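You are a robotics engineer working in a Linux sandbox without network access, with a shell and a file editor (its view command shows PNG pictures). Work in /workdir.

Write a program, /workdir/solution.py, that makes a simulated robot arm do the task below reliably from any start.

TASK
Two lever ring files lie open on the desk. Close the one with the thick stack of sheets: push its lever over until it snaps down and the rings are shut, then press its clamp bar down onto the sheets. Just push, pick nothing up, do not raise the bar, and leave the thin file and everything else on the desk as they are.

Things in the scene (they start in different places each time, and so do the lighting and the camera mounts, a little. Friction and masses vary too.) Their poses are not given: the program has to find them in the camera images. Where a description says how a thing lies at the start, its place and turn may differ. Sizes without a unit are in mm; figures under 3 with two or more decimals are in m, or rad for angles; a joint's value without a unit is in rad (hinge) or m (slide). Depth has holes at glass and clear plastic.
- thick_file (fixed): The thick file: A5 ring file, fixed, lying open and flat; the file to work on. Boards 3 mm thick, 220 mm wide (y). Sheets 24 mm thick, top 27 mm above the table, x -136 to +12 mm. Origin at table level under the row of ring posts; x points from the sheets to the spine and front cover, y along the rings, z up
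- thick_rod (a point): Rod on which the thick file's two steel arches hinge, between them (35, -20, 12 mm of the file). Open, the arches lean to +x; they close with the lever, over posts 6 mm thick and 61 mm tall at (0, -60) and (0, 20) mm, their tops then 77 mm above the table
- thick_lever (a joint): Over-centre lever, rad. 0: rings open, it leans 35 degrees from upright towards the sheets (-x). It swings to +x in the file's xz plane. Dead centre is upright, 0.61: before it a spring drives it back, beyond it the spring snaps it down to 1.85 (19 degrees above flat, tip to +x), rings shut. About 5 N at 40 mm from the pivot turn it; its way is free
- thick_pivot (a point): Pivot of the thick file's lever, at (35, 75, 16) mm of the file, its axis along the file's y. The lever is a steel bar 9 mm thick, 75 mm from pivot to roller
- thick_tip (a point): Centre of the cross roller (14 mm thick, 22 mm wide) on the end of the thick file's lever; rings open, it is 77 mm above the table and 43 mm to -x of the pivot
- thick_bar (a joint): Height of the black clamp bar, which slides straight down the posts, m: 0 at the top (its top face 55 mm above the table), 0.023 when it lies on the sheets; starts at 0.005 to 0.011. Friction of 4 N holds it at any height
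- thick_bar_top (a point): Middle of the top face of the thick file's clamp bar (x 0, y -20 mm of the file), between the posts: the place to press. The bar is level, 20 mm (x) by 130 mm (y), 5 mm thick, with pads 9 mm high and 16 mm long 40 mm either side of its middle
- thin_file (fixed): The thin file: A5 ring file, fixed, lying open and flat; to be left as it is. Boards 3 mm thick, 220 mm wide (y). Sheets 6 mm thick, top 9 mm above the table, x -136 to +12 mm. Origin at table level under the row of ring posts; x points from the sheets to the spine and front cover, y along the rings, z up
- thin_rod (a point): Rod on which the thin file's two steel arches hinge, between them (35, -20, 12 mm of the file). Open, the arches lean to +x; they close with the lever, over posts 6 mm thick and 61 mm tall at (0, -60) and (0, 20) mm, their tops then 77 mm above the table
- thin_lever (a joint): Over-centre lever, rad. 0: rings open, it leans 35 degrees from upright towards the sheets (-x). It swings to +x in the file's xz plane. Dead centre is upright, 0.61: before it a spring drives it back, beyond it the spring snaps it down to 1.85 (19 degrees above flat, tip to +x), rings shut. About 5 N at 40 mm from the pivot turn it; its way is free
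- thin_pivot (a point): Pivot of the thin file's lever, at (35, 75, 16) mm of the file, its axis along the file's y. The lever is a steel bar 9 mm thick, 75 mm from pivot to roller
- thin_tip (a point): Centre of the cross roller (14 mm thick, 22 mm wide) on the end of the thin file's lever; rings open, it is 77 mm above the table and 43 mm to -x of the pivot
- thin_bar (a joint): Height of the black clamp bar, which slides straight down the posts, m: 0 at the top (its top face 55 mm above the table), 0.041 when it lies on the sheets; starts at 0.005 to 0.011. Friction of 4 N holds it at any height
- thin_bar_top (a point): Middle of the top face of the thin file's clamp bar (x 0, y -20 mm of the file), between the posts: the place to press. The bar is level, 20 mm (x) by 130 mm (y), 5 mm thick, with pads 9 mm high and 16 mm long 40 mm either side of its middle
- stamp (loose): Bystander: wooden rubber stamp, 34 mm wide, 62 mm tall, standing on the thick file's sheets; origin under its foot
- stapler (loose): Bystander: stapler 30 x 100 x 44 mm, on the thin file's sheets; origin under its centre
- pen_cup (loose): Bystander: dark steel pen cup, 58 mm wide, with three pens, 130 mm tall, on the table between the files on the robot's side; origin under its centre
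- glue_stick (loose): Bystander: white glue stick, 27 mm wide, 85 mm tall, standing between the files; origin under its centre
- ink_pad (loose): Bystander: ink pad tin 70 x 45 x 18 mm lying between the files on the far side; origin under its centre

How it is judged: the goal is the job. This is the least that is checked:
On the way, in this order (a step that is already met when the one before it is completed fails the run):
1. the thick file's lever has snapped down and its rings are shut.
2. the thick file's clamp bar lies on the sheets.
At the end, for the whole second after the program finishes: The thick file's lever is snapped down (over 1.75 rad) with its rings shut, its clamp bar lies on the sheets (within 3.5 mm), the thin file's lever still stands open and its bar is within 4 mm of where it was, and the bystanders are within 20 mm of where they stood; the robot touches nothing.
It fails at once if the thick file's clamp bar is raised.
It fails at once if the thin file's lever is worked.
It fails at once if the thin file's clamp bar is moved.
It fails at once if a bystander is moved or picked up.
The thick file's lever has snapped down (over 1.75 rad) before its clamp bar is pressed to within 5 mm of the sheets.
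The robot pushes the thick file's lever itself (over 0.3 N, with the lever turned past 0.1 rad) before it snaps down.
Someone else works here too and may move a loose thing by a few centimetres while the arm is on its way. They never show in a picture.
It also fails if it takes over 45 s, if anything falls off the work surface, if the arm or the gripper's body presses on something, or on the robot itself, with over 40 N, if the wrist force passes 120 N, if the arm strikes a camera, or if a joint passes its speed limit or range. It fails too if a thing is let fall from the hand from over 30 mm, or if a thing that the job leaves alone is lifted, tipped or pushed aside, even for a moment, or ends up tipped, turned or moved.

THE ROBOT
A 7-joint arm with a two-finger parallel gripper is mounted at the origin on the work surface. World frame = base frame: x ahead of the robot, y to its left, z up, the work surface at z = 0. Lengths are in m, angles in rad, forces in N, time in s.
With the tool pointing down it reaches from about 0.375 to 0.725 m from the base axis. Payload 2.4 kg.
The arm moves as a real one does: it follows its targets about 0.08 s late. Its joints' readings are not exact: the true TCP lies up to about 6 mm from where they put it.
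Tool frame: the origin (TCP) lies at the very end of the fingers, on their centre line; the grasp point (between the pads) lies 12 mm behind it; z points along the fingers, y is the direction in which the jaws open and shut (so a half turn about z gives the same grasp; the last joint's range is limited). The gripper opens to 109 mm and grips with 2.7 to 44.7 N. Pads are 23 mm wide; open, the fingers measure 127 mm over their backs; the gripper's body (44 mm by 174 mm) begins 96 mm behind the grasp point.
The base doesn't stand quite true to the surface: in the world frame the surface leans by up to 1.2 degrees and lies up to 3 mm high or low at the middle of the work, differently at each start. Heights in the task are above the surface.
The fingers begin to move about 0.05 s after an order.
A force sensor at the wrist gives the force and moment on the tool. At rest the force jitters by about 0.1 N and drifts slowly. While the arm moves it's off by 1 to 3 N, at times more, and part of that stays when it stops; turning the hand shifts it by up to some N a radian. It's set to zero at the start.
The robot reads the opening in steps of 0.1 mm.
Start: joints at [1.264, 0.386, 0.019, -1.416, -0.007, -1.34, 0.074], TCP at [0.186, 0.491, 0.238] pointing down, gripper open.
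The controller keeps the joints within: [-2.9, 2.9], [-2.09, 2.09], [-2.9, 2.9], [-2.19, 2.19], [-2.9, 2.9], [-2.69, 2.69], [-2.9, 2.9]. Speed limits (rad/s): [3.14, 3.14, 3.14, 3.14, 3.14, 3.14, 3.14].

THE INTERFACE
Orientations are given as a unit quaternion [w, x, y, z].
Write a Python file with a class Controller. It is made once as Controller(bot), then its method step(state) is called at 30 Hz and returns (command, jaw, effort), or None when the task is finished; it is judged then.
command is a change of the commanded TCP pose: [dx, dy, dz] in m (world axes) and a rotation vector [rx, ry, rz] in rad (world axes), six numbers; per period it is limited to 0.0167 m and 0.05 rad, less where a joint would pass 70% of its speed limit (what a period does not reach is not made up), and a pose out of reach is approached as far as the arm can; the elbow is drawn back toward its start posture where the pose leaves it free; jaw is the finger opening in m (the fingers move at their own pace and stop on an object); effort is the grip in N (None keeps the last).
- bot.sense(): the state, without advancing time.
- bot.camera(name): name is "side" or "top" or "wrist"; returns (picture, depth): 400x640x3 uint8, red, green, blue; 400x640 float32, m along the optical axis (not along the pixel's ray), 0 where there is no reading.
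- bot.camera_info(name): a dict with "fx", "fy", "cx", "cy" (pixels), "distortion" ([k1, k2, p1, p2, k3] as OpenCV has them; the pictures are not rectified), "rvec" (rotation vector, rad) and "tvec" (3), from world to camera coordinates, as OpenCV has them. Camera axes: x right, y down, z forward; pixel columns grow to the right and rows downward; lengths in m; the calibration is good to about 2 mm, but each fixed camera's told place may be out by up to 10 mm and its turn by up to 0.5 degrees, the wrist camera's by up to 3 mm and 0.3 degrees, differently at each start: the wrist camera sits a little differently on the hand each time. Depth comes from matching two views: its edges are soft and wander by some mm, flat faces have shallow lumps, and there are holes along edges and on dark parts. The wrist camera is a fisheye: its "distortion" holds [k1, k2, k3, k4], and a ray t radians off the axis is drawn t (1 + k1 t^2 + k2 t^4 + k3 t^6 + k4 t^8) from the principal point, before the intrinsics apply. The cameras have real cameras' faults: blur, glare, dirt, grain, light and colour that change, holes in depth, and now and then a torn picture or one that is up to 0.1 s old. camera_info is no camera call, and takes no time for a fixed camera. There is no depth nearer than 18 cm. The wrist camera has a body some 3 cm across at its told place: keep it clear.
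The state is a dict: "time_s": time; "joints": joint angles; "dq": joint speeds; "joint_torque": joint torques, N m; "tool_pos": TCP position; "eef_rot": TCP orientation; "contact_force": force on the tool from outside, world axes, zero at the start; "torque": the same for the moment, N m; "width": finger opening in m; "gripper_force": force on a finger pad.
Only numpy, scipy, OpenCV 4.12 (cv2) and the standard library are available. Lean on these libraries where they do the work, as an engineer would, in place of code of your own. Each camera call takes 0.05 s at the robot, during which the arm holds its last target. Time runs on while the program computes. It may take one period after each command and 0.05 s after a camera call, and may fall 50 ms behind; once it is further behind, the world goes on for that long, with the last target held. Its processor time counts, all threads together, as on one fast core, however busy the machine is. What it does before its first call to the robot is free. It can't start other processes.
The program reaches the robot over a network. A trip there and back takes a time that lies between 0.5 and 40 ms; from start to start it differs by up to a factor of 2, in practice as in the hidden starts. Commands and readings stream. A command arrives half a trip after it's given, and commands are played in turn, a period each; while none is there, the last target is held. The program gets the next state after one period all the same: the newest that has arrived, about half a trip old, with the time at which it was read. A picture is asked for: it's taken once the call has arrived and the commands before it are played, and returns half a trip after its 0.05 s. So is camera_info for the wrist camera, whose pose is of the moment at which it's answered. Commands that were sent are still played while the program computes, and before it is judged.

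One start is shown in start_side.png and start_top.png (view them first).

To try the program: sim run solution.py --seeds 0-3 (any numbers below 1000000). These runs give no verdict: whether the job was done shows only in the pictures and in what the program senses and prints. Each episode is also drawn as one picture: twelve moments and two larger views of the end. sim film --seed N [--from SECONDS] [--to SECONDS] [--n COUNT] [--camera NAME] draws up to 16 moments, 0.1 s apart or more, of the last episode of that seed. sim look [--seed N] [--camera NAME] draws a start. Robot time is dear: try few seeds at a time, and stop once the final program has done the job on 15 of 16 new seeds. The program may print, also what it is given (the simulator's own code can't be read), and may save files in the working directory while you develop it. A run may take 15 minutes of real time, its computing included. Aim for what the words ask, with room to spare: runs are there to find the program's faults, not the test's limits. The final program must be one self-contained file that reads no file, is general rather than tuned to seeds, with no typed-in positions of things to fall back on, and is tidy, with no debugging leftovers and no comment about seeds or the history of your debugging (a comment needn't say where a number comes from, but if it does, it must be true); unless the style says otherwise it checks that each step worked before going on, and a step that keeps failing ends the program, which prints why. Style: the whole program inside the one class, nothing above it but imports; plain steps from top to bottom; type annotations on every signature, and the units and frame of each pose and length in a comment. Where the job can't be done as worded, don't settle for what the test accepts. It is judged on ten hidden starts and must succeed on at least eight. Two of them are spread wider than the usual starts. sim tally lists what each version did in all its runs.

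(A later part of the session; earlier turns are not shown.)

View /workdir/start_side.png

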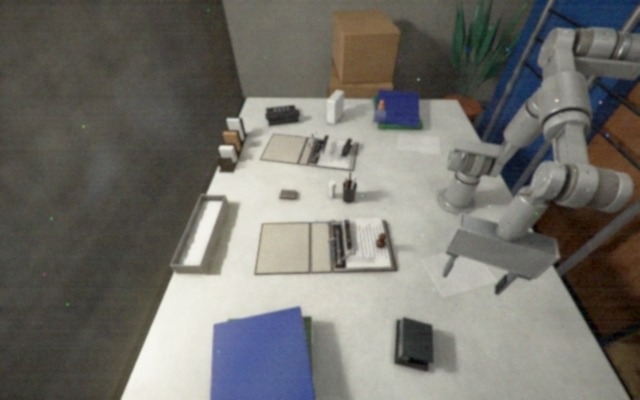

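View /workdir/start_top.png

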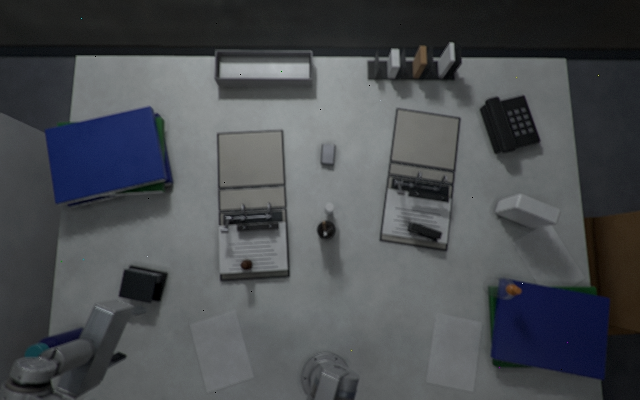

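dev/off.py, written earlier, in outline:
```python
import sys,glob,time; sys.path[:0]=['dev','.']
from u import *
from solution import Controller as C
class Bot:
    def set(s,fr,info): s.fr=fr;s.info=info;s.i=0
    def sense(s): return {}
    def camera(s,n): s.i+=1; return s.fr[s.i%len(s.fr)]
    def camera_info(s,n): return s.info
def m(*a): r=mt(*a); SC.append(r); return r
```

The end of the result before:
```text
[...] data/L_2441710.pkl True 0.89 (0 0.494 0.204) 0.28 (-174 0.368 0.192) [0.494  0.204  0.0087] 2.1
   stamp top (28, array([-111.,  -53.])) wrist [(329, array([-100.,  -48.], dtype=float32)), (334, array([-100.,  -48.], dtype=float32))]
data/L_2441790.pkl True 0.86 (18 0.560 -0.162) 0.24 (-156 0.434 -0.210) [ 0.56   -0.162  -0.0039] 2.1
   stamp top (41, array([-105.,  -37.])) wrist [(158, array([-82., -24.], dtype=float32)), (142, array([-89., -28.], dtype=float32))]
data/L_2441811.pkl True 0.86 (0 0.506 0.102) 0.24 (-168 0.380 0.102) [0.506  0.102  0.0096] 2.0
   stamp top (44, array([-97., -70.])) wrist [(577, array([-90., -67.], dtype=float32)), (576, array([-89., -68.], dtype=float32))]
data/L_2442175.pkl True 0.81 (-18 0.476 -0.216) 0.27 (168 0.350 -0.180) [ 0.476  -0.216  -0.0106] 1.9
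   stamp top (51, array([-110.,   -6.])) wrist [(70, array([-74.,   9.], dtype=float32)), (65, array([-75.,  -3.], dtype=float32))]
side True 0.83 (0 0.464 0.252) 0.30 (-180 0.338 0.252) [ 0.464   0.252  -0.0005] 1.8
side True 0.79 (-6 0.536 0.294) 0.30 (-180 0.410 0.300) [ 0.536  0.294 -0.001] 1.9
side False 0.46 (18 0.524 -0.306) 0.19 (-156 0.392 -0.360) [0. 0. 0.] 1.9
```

```bash
cd /workdir; python3 - <<'E'
import cv2,numpy as np
r=[]
for s in (5,6,7):
    im=cv2.imread(f'pics/film_14_{s}.png'); r.append(im[675:])
cv2.imwrite('pics/a.png',np.vstack(r))
E
sim film --seed 7 --from 9.5 --to 21.5 --n 16 --camera wrist; cat solution.py; awk 'length>105' solution.py
```

View /workdir/pics/a.png

View /workdir/pics/part_7_0.png

```text
picture: /workdir/pics/part_1_7.png
from collections.abc import Generator
from typing import Any

import cv2
import numpy as np
from scipy.spatial.transform import Rotation
from scipy.stats import binned_statistic_2d


class Controller:
    """Closes the thick ring file: pushes its lever over, then presses its clamp bar down.

    Lengths are in m, speeds in m/s, angles in rad, forces in N and times in s.
    World frame: the robot's base. Desk frame: the world levelled onto the desk's surface.
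    File frame: origin on the desk under the ring posts, x towards the spine, y along the
    rings, z up. A box is (x_min, x_max, y_min, y_max), in the file frame.
    """

    RATE = 30  # commands per second
    TRIES = 3  # attempts at each step

    # The thick file (m, file frame).
    SHEETS_TOP = 0.027
    BAR_MIDDLE = np.array([0.0, -0.020])  # x, y
    BAR_THICKNESS = 0.005
    PIVOT = np.array([0.035, 0.075, 0.016])
    LEVER_LENGTH = 0.075
    ROLLER_RADIUS = 0.007
    LEVER_OPEN = np.radians(-35)  # rad from upright, positive towards +x
    LEVER_SHUT = np.radians(71)  # rad, likewise

    # The open thick file from above, part by part: weight, lowest and highest top (m), boxes.
    TEMPLATE = (
        (2.0, 0.018, 0.036, ((-0.136, -0.012, -0.105, 0.105),)),  # sheets
        (1.0, 0.036, 0.070, ((-0.010, 0.010, -0.085, 0.045),)),  # clamp bar
        (0.3, 0.055, 0.100, ((-0.015, -0.001, 0.064, 0.086),)),  # roller
        (1.5, -0.020, 0.018, ((-0.165, -0.136, -0.105, 0.105),  # low ground all round
                              (-0.136, 0.012, 0.105, 0.135),
                              (-0.136, 0.012, -0.135, -0.105),
                              (0.012, 0.028, -0.105, 0.060),
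                              (0.100, 0.140, -0.105, 0.105))),
    )
    TEMPLATE_RADIUS = 0.200  # m, holds every box at any turn
    GOOD_MATCH = 0.5  # on a scale from -1 (all wrong) to 1 (all right)

    # The hand: pointing down, jaws along the file's y, fingers all but shut as one pusher.
    JAW = 0.003  # m
    PUSHER_HALF = np.array([0.0115, 0.0105])  # m, half its size along the file's x and y
    CLEARANCE = 0.006  # m, kept free round the fingers and under them as they come down
    TRAVEL_HEIGHT = 0.240  # m, world z of the TCP on the way to the file
    LOOK_FROM = np.array([-0.040, 0.010, 0.140])  # m, file frame: TCP for wrist pictures
    HOVER_HEIGHT = 0.115  # m, file frame: TCP clear of lever, rings and stamp
    BUMP_FORCE = 10.0  # N, stops a move that should be free
    JAM_FORCE = 20.0  # N, stops the push on the lever
    SEATED_FORCE = 14.0  # N, well over the bar's friction: the bar is on the sheets

    def __init__(self, bot: Any) -> None:
        self.bot = bot
        self.state: dict[str, Any] = bot.sense()
        self.rays: dict[str, np.ndarray] = {}
        self.file_origin = np.zeros(3)  # m, world frame; set by locate_file
        self.file_turn = Rotation.identity()  # file axes to world axes; set by locate_file
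        self.commands = self.run()

    def step(self, state: dict[str, Any]) -> tuple[np.ndarray, float, None] | None:
        self.state = state
        try:
            return next(self.commands), self.JAW, None
        except StopIteration:
            print("Done: the rings are shut and the clamp bar lies on the sheets.")
        except RuntimeError as reason:
            print(f"Giving up: {reason}.")
        return None

    # ---------------------------------------------------------------- the job

    def run(self) -> Generator[np.ndarray, None, None]:
        self.find_file()
        yield from self.travel_to_file()
        scene = yield from self.survey_file()
        scene = yield from self.shut_rings(scene)
        yield from self.seat_bar(scene)

    def find_file(self) -> None:
        """Step 1: find the thick file roughly, anywhere in reach, with a fixed camera."""
        middle, reach = np.array([0.50, 0.0]), np.array([0.25, 0.55])  # m, world x and y
        yaws = np.radians(np.arange(-180, 180, 6))  # rad, world frame
        for camera in ("top", "side", "top"):
            if self.locate_file(self.scan(camera, frames=7), middle, reach, 0.006, yaws):
                return
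        raise RuntimeError("the fixed cameras show no open file with a thick stack of sheets")

    def travel_to_file(self) -> Generator[np.ndarray, None, None]:
        """Step 2: swing round the base, high over the desk, to above the file."""
        yield from self.pause(0.1)
        for _ in range(self.TRIES):
            ends = np.array([self.state["tool_pos"], self.to_world(self.LOOK_FROM)])  # m, world frame
            radii = np.linspace(*np.hypot(ends[:, 0], ends[:, 1]), 30)  # m from the base axis
            bearings = np.linspace(*np.arctan2(ends[:, 1], ends[:, 0]), 30)  # rad about it
            arc = np.column_stack([radii * np.cos(bearings), radii * np.sin(bearings),
                                   np.full(30, self.TRAVEL_HEIGHT)])  # m, world frame
            if (yield from self.follow(self.to_file(arc[1:]), speed=0.35)):
                return
        raise RuntimeError("the arm is blocked on its way to the file")

    def survey_file(self) -> Generator[np.ndarray, None, np.ndarray]:
        """Step 3: locate the file finely with the wrist camera. Returns the scene (m, file frame)."""
        reach = np.array([0.036, 0.036])  # m, world x and y, round the rough place
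        for _ in range(self.TRIES):
            cloud = self.to_world((yield from self.look()))  # m, world frame
            yaws = self.file_turn.as_euler("ZYX")[0] + np.radians(np.arange(-9, 10))  # rad, world frame
            if self.locate_file(cloud, self.file_origin[:2], reach, 0.002, yaws):
                return self.to_file(cloud)
        raise RuntimeError("the wrist camera does not confirm the thick file")

    def shut_rings(self, scene: np.ndarray) -> Generator[np.ndarray, None, np.ndarray]:
        """Step 4: push the roller past dead centre. Takes and returns the scene (m, file frame)."""
        for _ in range(self.TRIES):
            yield from self.push_lever(scene)
            scene = yield from self.look()
            if self.lever_is_down(scene):
                return scene
        raise RuntimeError("the lever has not snapped down")

    def seat_bar(self, scene: np.ndarray) -> Generator[np.ndarray, None, None]:
        """Step 5: press the clamp bar onto the sheets. Takes the scene (m, file frame)."""
        for _ in range(self.TRIES):
            felt_seated = yield from self.press_bar(scene)
            scene = yield from self.look()
            gap = self.gap_under_bar(scene)  # m
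            # The black bar may give no depth; then the touch alone decides.
            seated = felt_seated if gap is None else gap < 0.002
            if seated:
                return
        raise RuntimeError("the clamp bar does not lie on the sheets")

    # ---------------------------------------------------------------- the two pushes

    def push_lever(self, scene: np.ndarray) -> Generator[np.ndarray, None, None]:
        """Come down behind the roller, carry it along its arc and on past upright, then lift."""
        # The fingers climb faster than the roller, so friction helps the lever and cannot jam it.
        angles = np.linspace(self.LEVER_OPEN, 0.0, 8)  # rad from upright
        overlaps = np.linspace(0.020, 0.011, 8)  # m that the TCP is below the roller's centre
        standoff = self.ROLLER_RADIUS + self.PUSHER_HALF[0]  # m that it is behind that centre
        arc = np.array([self.roller_centre(angle) - [standoff, 0.0, overlap]
                        for angle, overlap in zip(angles, overlaps)])  # m, file frame
        path = np.vstack([arc, arc[-1] + [0.030, 0.0, 0.0]])  # m, file frame

        # Start where the stamp leaves room: back down the slope, or aside (m, file frame).
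        behind = scene[scene[:, 0] < arc[0, 0] - 0.005]  # leaves out the roller
        starts = [arc[0] + [-back, aside, -0.7 * back]
                  for back in (0.012, 0.006) for aside in (0.0, 0.008, -0.008)]
        start = next((start for start in starts if self.is_free_above(behind, start)), None)
        if start is None:
            print("There is no room for the fingers behind the lever.")
            return

        yield from self.move_to(np.array([*start[:2], self.HOVER_HEIGHT]))
        if (yield from self.follow(start, speed=0.08)):
            yield from self.follow(path, speed=0.06, force_limit=self.JAM_FORCE)
        yield from self.lift()

    def press_bar(self, scene: np.ndarray) -> Generator[np.ndarray, None, bool]:
        """Press on the bar's middle until it stops, then lift. True if it stopped at the sheets."""
        seated = np.array([*self.BAR_MIDDLE, self.SHEETS_TOP + self.BAR_THICKNESS])  # m, file frame
        above = seated + [0.0, 0.0, 0.026]  # m, file frame: just over the bar as it starts
        beyond = seated - [0.0, 0.0, 0.014]  # m, file frame: the sheets stop the move before this
        if not self.is_free_above(scene, above + [0.0, 0.0, self.CLEARANCE]):
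            print("Something is in the way over the clamp bar.")
            return False

        yield from self.move_to(np.array([*self.BAR_MIDDLE, self.HOVER_HEIGHT]))
        stopped = False
        if (yield from self.follow(above, speed=0.08)):
            stopped = not (yield from self.follow(beyond, speed=0.012, eased=False,
                                                  force_limit=self.SEATED_FORCE))
        felt_seated = stopped and abs(self.tcp()[2] - seated[2]) < 0.006  # m, the arm's own error
        yield from self.lift()
        return felt_seated

    # ---------------------------------------------------------------- seeing

    def look(self) -> Generator[np.ndarray, None, np.ndarray]:
        """Go to the viewing pose and return the wrist camera's points (m, file frame)."""
        yield from self.move_to(self.LOOK_FROM)
        scene = self.to_file(self.scan("wrist", frames=5))
        yield from self.pause(0.1)
        return scene[scene[:, 2] < self.HOVER_HEIGHT]  # leaves out the fingers

    def scan(self, camera: str, frames: int) -> np.ndarray:
        """Points (m, world frame) from the median of several depth pictures, which fills holes."""
        depths = np.sort([self.bot.camera(camera)[1].ravel() for _ in range(frames)], axis=0)
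        info = self.bot.camera_info(camera)
        readings = np.count_nonzero(depths, axis=0)
        seen = np.flatnonzero(readings)
        depth = depths[frames - 1 - readings[seen] // 2, seen]  # holes are 0 and sort first

        if camera not in self.rays:
            matrix = np.array([[info["fx"], 0, info["cx"]], [0, info["fy"], info["cy"]], [0, 0, 1]])
            pixels = np.dstack(np.meshgrid(np.arange(640.0), np.arange(400.0))).reshape(-1, 1, 2)
            undistort = cv2.fisheye.undistortPoints if camera == "wrist" else cv2.undistortPoints
            ideal = undistort(pixels, matrix, np.asarray(info["distortion"], float))[:, 0]
            self.rays[camera] = np.column_stack([ideal, np.ones(len(ideal))])
        points = self.rays[camera][seen] * depth[:, None]  # m, camera frame
        return Rotation.from_rotvec(info["rvec"]).apply(points - info["tvec"], inverse=True)

    def locate_file(self, cloud: np.ndarray, middle: np.ndarray, reach: np.ndarray, cell: float,
                    yaws: np.ndarray) -> bool:
        """Match the template to `cloud` (m, world frame); keep the file's pose if it fits.

        The origin is sought within `reach` of `middle` (both x, y in m, world frame), on a
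        grid of `cell` (m), at each of `yaws` (rad about z).
        """
        margin = round(self.TEMPLATE_RADIUS / cell)  # cells
        spans = np.round(reach / cell)  # cells
        edges = [(np.arange(-half, half + 2) - 0.5) * cell for half in spans + margin]  # m, desk frame
        cloud = cloud[np.all(np.abs(cloud[:, :2] - middle) < reach + self.TEMPLATE_RADIUS, axis=1)
                      & (np.abs(cloud[:, 2]) < self.HOVER_HEIGHT)]
        if len(cloud) < 5000:
            return False
        desk_origin, desk_turn = self.fit_desk(cloud, middle)
        points = desk_turn.apply(cloud - desk_origin, inverse=True)  # m, desk frame
        heights = binned_statistic_2d(*points.T, statistic="max", bins=edges).statistic  # m

        # Each cell votes on each part: 1 at that part's height, -1 at another, 0 if unseen.
        votes = np.dstack([np.where((heights > low) & (heights < high), 1, -1) * np.isfinite(heights)
                           for _, low, high, _ in self.TEMPLATE]).astype(np.float32)
        scores = np.array([cv2.matchTemplate(votes, self.draw_template(yaw, cell, margin), cv2.TM_CCORR)
                           for yaw in yaws])
        if scores.max() < self.GOOD_MATCH:
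            return False
        turn, *place = np.unravel_index(scores.argmax(), scores.shape)
        self.file_origin = desk_origin + desk_turn.apply([*(place - spans) * cell, 0.0])
        self.file_turn = desk_turn * Rotation.from_euler("z", yaws[turn])
        return True

    @staticmethod
    def fit_desk(cloud: np.ndarray, middle: np.ndarray) -> tuple[np.ndarray, Rotation]:
        """The desk frame at `middle` (x, y in m, world frame): its origin (m, world) and turn."""
        sample = cloud[::7]
        terms = np.column_stack([sample[:, :2] - middle, np.ones(len(sample))])
        plane = np.array([0.0, 0.0, np.percentile(sample[:, 2], 30)])  # two slopes and a height
        for band in (0.015, 0.010, 0.006, 0.004, 0.002, 0.002):  # m either side of the plane
            near = np.abs(terms @ plane - sample[:, 2]) < band
            plane = np.linalg.lstsq(terms[near], sample[near, 2], rcond=None)[0]
        return np.array([*middle, plane[2]]), Rotation.from_rotvec([plane[1], -plane[0], 0.0])

    def draw_template(self, yaw: float, cell: float, margin: int) -> np.ndarray:
        """The parts' weights, one channel each, for a file at `yaw` (rad) on cells of `cell` (m)."""
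        grid = np.mgrid[-margin:margin + 1, -margin:margin + 1] * cell  # m, desk frame
        x, y = np.tensordot(Rotation.from_euler("z", -yaw).as_matrix()[:2, :2], grid, 1)  # m, file frame
        layers = []
        for weight, _, _, boxes in self.TEMPLATE:
            mask = np.any([self.in_box(x, y, box) for box in boxes], axis=0)
            layers.append(mask * weight / mask.sum())
        return (np.dstack(layers) / np.sum(layers)).astype(np.float32)

    @staticmethod
    def in_box(x: np.ndarray, y: np.ndarray, box: tuple[float, ...]) -> np.ndarray:
        """Which of the places x, y (m, file frame) lie in `box`."""
        return (x > box[0]) & (x < box[1]) & (y > box[2]) & (y < box[3])

    def roller_centre(self, angle: float) -> np.ndarray:
        """The roller's centre (m, file frame) with the lever at `angle` (rad from upright)."""
        return self.PIVOT + self.LEVER_LENGTH * np.array([np.sin(angle), 0.0, np.cos(angle)])

    def lever_is_down(self, scene: np.ndarray) -> bool:
        """Whether `scene` (m, file frame) shows the roller where it lies with the rings shut."""
        half_size = [0.012, 0.016, 0.012]  # m, file frame: the roller and a little more
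        near = np.abs(scene - self.roller_centre(self.LEVER_SHUT)) < half_size
        return np.count_nonzero(near.all(axis=1)) >= 30

    def gap_under_bar(self, scene: np.ndarray) -> float | None:
        """The gap (m) between clamp bar and sheets in `scene` (m, file frame); None if unseen."""
        x, y, z = scene.T
        bar = z[self.in_box(x, y, (-0.005, 0.005, -0.045, 0.005))]  # between the pads
        sheets = z[self.in_box(x, y, (-0.050, -0.022, -0.060, 0.020))]  # just behind the bar
        if min(len(bar), len(sheets)) < 50:
            return None
        return float(np.median(bar) - np.median(sheets)) - self.BAR_THICKNESS

    def is_free_above(self, scene: np.ndarray, tcp: np.ndarray) -> bool:
        """Whether the fingers can come straight down to `tcp` in `scene` (both m, file frame)."""
        inside = np.all(np.abs(scene[:, :2] - tcp[:2]) < self.PUSHER_HALF + self.CLEARANCE, axis=1)
        return np.count_nonzero(inside & (scene[:, 2] > tcp[2] - self.CLEARANCE)) < 15

    # ---------------------------------------------------------------- moving

    def to_world(self, points: np.ndarray) -> np.ndarray:
        """File frame to world frame (m)."""
        return self.file_turn.apply(points) + self.file_origin

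    def to_file(self, points: np.ndarray) -> np.ndarray:
        """World frame to file frame (m)."""
        return self.file_turn.apply(points - self.file_origin, inverse=True)

    def tcp(self) -> np.ndarray:
        """The TCP as the arm reads it (m, file frame)."""
        return self.to_file(self.state["tool_pos"])

    def lift(self) -> Generator[np.ndarray, None, None]:
        """Raise the fingers straight up, clear of the file."""
        yield from self.follow(np.array([*self.tcp()[:2], self.HOVER_HEIGHT]), speed=0.15,
                               force_limit=np.inf)

    def move_to(self, target: np.ndarray) -> Generator[np.ndarray, None, None]:
        """Move through free space to `target` (m, file frame) and check the arrival."""
        for _ in range(self.TRIES):
            yield from self.follow(target, speed=0.2)
            if np.linalg.norm(self.tcp() - target) < 0.004:  # m
                return
        raise RuntimeError("the arm is blocked, or the file is out of its reach")

    def follow(self, path: np.ndarray, speed: float, force_limit: float = BUMP_FORCE,
               eased: bool = True) -> Generator[np.ndarray, None, bool]:
        """Lead the TCP through `path` (m, file frame) at up to `speed` (m/s), and let it settle.

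        The hand is turned square to the file on the way. Returns False if it was stopped by a
        change of force of more than `force_limit` (N).
        """
        points = np.vstack([self.state["tool_pos"], self.to_world(path)])  # m, world frame
        along = np.append(0.0, np.cumsum(np.linalg.norm(np.diff(points, axis=0), axis=1)))  # m
        hand = Rotation.from_quat(self.state["eef_rot"], scalar_first=True)
        turn = (self.file_turn * Rotation.from_euler("x", np.pi) * hand.inv()).as_rotvec()  # rad, world

        # An eased move peaks at 1.5 times its mean speed; the hand turns at up to 1 rad/s.
        duration = max(along[-1] / speed, np.linalg.norm(turn), 0.2) * (1.5 if eased else 1.0)
        share = np.linspace(0.0, 1.0, round(duration * self.RATE) + 1)
        if eased:
            share = share**2 * (3 - 2 * share)
        places = [np.interp(share * along[-1], along, axis) for axis in points.T]
        poses = np.column_stack([*places, np.outer(share, turn)])  # m and rad, world frame

        resting_force = np.array(self.state["contact_force"])
        for command in np.diff(poses, axis=0):
            if np.linalg.norm(self.state["contact_force"] - resting_force) > force_limit:
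                yield from self.pause(0.25)
                return False
            yield command
        yield from self.pause(0.25)
        return True

    def pause(self, seconds: float) -> Generator[np.ndarray, None, None]:
        """Hold the last target."""
        for _ in range(round(seconds * self.RATE)):
            yield np.zeros(6)
```

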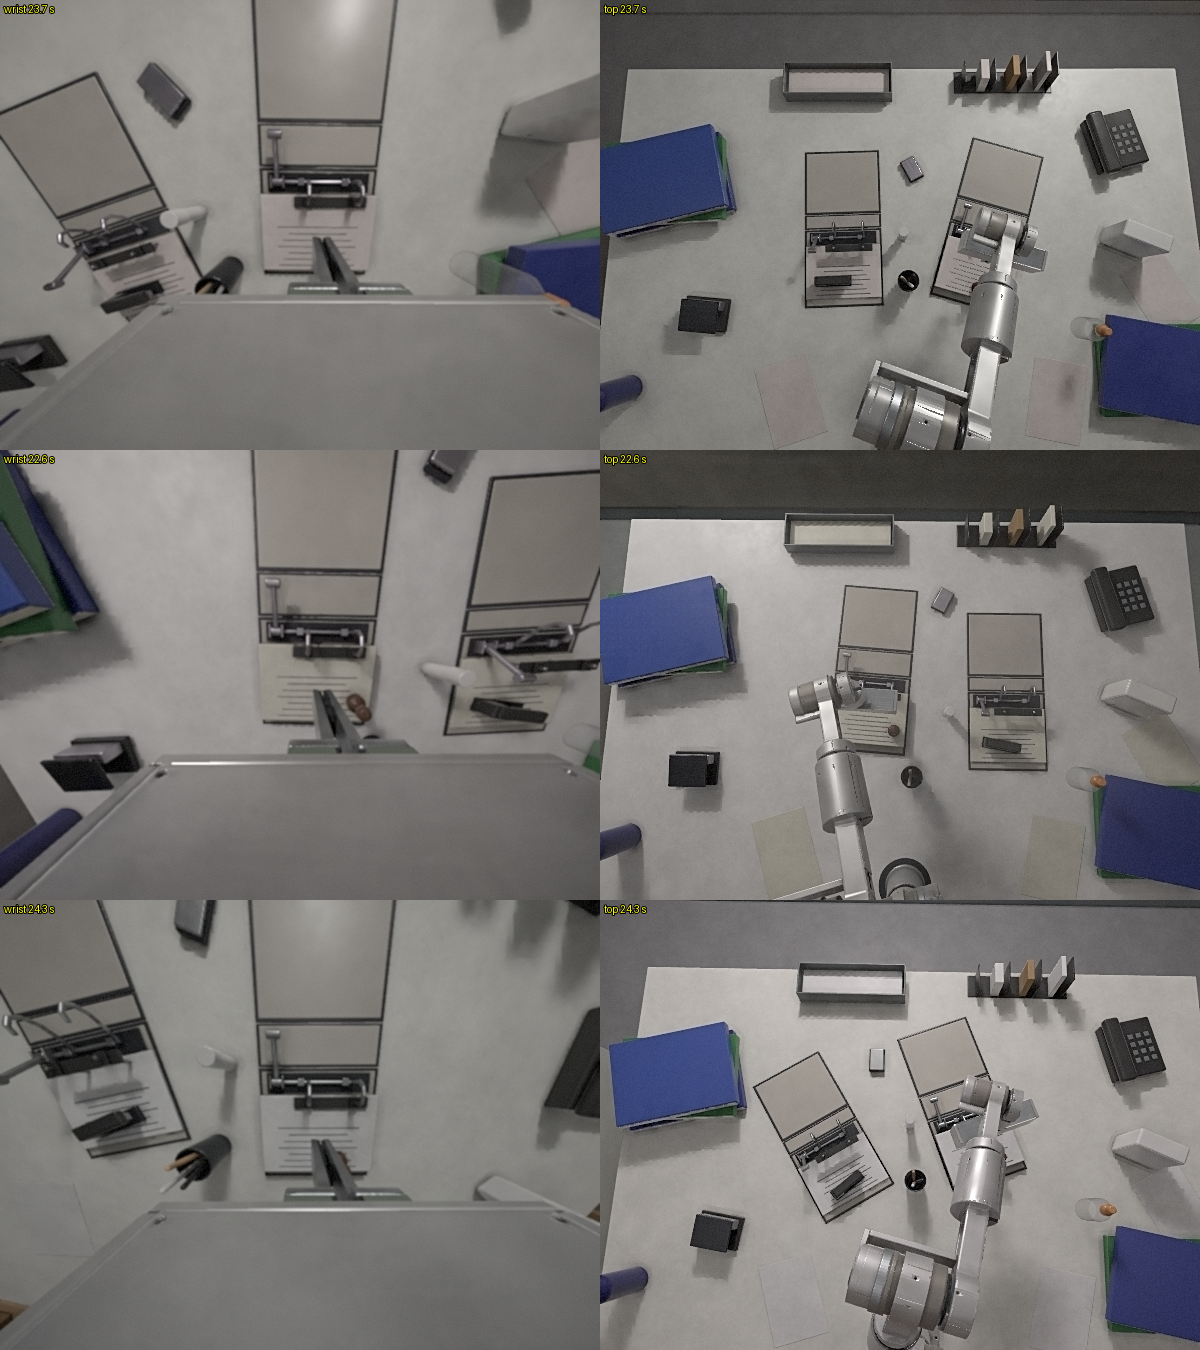

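```text
The path /workdir/pics/part_7_0.png does not exist. Please provide a valid path.
```

View /workdir/pics/part_1_7.png

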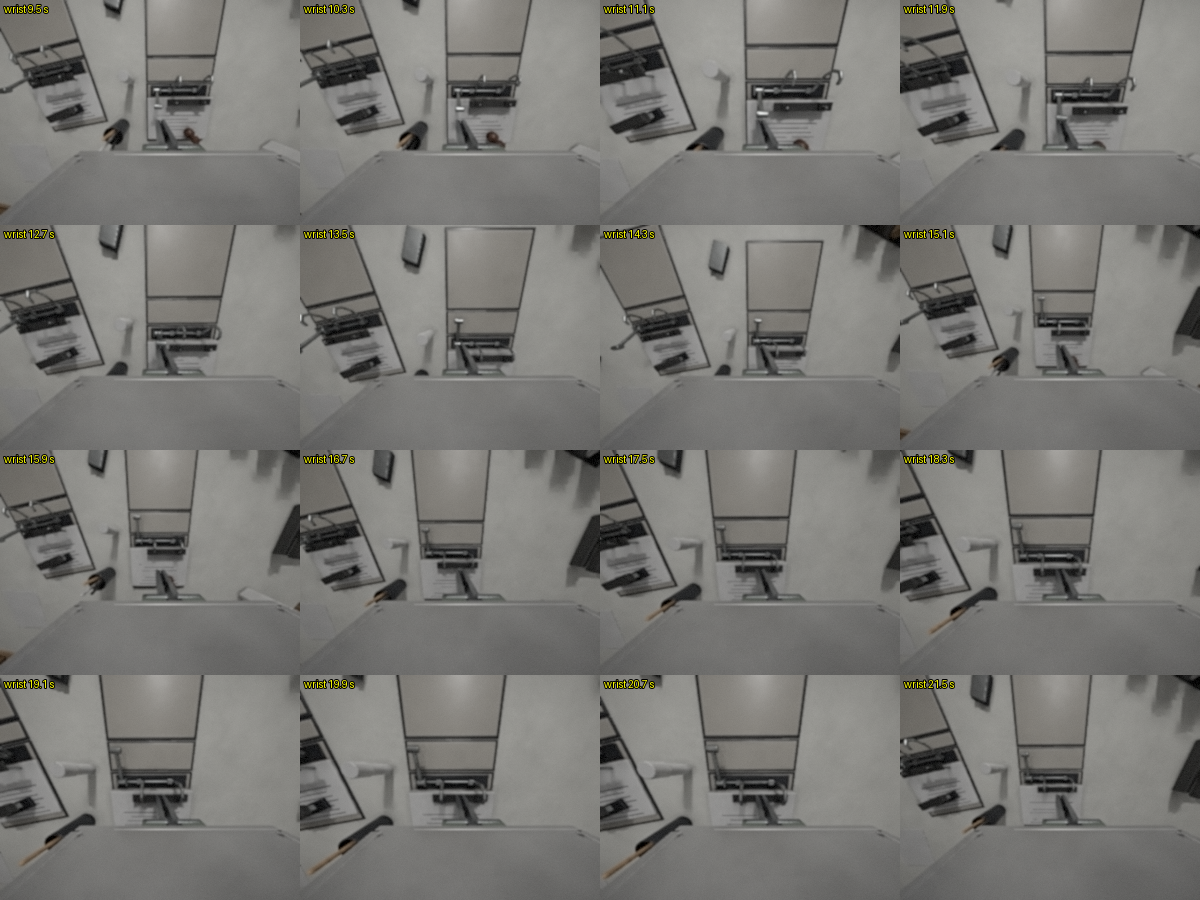

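```bash
cd /workdir; cat > dev/kin.py <<'E'
import sys,glob; sys.path[:0]=['dev','.']
from off import *
from scipy.optimize import least_squares
X=[]
for f in sorted(glob.glob('data/w_*.pkl')):
    d=pickle.load(open(f,'rb'))
    for k in ('top','wrist'):
        for _,_,st in d[k]: X.append(np.r_[st['joints'],st['tool_pos']])
X=np.array(X); r=np.hypot(X[:,7],X[:,8]); a=X[:,1]; b=X[:,1]-X[:,3]
fn=lambda p:np.r_[p[0]*np.sin(a)+p[1]*np.sin(b)-r,p[2]+p[0]*np.cos(a)+p[1]*np.cos(b)-X[:,9]]
s=least_squares(fn,[.4,.4,0]); p=s.x; print(p,abs(s.fun).max())
for z in (.03,.08,.115,.14,.24): print(z,'max',np.sqrt((p[0]+p[1])**2-(z-p[2])**2),'min',np.sqrt(p[0]**2+p[1]**2+2*p[0]*p[1]*np.cos(2.19)-(z-p[2])**2))
for f in sorted(glob.glob('data/L_*.pkl')):
    L=pickle.load(open(f,'rb'))['log']; print(L[:,7:].min(0).round(2),L[:,7:].max(0).round(2))
E
python3 dev/kin.py
```

```text
[ 0.4535  0.3607 -0.0969] 0.009102597714230165
0.03 max 0.8042544833673715 min 0.3602465495159784
0.08 max 0.7947556962343654 min 0.3385098508442873
0.115 max 0.7861485588445025 min 0.31777642926267985
0.14 max 0.7789802487313237 min 0.29960395580693794
0.24 max 0.7412374203144507 min 0.1799589278031861
[ 0.53  0.39 -0.25 -1.72 -0.01 -1.35  0.08] [ 1.27  0.66  0.02 -1.35  0.11 -0.81  0.61]
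[-0.52  0.39 -0.17 -1.66 -0.05 -1.43 -0.87] [ 1.27  0.76  0.06 -1.2   0.08 -0.91  0.07]
[ 0.53  0.39 -0.25 -1.73 -0.01 -1.35  0.08] [ 1.27  0.66  0.03 -1.36  0.11 -0.81  0.61]
[ 0.32  0.39 -0.19 -1.48 -0.06 -1.43  0.07] [ 1.27  0.8   0.08 -1.09  0.1  -0.97  0.37]
[-0.28  0.38 -0.28 -1.84 -0.   -1.35 -0.45] [ 1.26  0.64  0.02 -1.41  0.11 -0.75  0.08]
[ 0.44  0.39 -0.27 -1.71 -0.02 -1.35  0.08] [ 1.27  0.68  0.02 -1.34  0.1  -0.82  0.59]
[-0.28  0.39 -0.21 -1.77 -0.01 -1.36 -0.64] [ 1.26  0.7   0.04 -1.32  0.11 -0.81  0.08]
[ 0.23  0.36 -0.29 -1.73 -0.01 -1.35  0.07] [ 1.27  0.64  0.02 -1.4   0.1  -0.83  0.42]
[-0.4   0.37 -0.34 -1.81 -0.   -1.34 -0.15] [ 1.27  0.62  0.02 -1.41  0.14 -0.79  0.07]
```

```bash
cd /workdir; python3 - <<'E'
s=open('solution.py').read()
def rep(a,b):
    global s
    assert s.count(a)==1,a
    s=s.replace(a,b)
rep("so friction helps the lever and cannot jam it.","so friction helps the lever over.")
rep('''            if self.locate_file(self.scan(camera, frames=7), middle, reach, 0.006, yaws):
''','''            cloud = self.scan(camera, frames=7)  # m, world frame
            if self.locate_file(cloud, middle, reach, yaws, cell=0.006):  # m
''')
rep("reach, 0.002, yaws):","reach, yaws, cell=0.002):  # m")
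rep('''reach: np.ndarray, cell: float,
                    yaws: np.ndarray) -> bool:''','''reach: np.ndarray,
                    yaws: np.ndarray, cell: float) -> bool:''')
rep("# two slopes and a height","# two slopes, height (m)")
rep("        self.rays: dict[str, np.ndarray] = {}","        self.rays: dict[str, np.ndarray] = {}  # per camera: each pixel's ray, camera frame")
open('solution.py','w').write(s)
E
cat > dev/ends.py <<'E'
import sys,glob,cv2,numpy as np,os
r=[]
for s in sys.argv[1:]:
    f=max(glob.glob(f'pics/film_*_{s}.png'),key=os.path.getmtime); im=cv2.imread(f)
    a=cv2.resize(im[30:180,60:240],(480,400)); b=cv2.resize(im[480:630,960:1140],(480,400))
    r.append(np.hstack([a,b,cv2.resize(im[675:990,60:560],(635,400)),im[725:1125,740:1140]]))
cv2.imwrite('pics/a.png',np.vstack(r))
E
sim run solution.py --seeds 100-103; python3 dev/ends.py 100 101 102 103
```

View /workdir/pics/a.png

```text
seed 100: ran (22.93 s, 2.92 s of it while the program computed)
  peaks (forces smoothed over 0.04 s; joint_speed as a share of its limit): {'wrist_N': 20.85, 'joint_speed': 0.17}
  printed:
    Done: the rings are shut and the clamp bar lies on the sheets.
seed 101: ran (25.01 s, 3.17 s of it while the program computed)
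  peaks (forces smoothed over 0.04 s; joint_speed as a share of its limit): {'wrist_N': 22.01, 'joint_speed': 0.19}
  printed:
    Done: the rings are shut and the clamp bar lies on the sheets.
seed 102: ran (22.27 s, 3.16 s of it while the program computed)
  peaks (forces smoothed over 0.04 s; joint_speed as a share of its limit): {'wrist_N': 19.25, 'joint_speed': 0.17}
  printed:
    Done: the rings are shut and the clamp bar lies on the sheets.
seed 103: ran (24.45 s, 2.92 s of it while the program computed)
  peaks (forces smoothed over 0.04 s; joint_speed as a share of its limit): {'wrist_N': 18.03, 'joint_speed': 0.19}
  printed:
    Done: the rings are shut and the clamp bar lies on the sheets.
seed 100 drawn, picture: /workdir/pics/film_18_100.png
seed 101 drawn, picture: /workdir/pics/film_18_101.png
seed 102 drawn, picture: /workdir/pics/film_18_102.png
seed 103 drawn, picture: /workdir/pics/film_18_103.png
4 run
```

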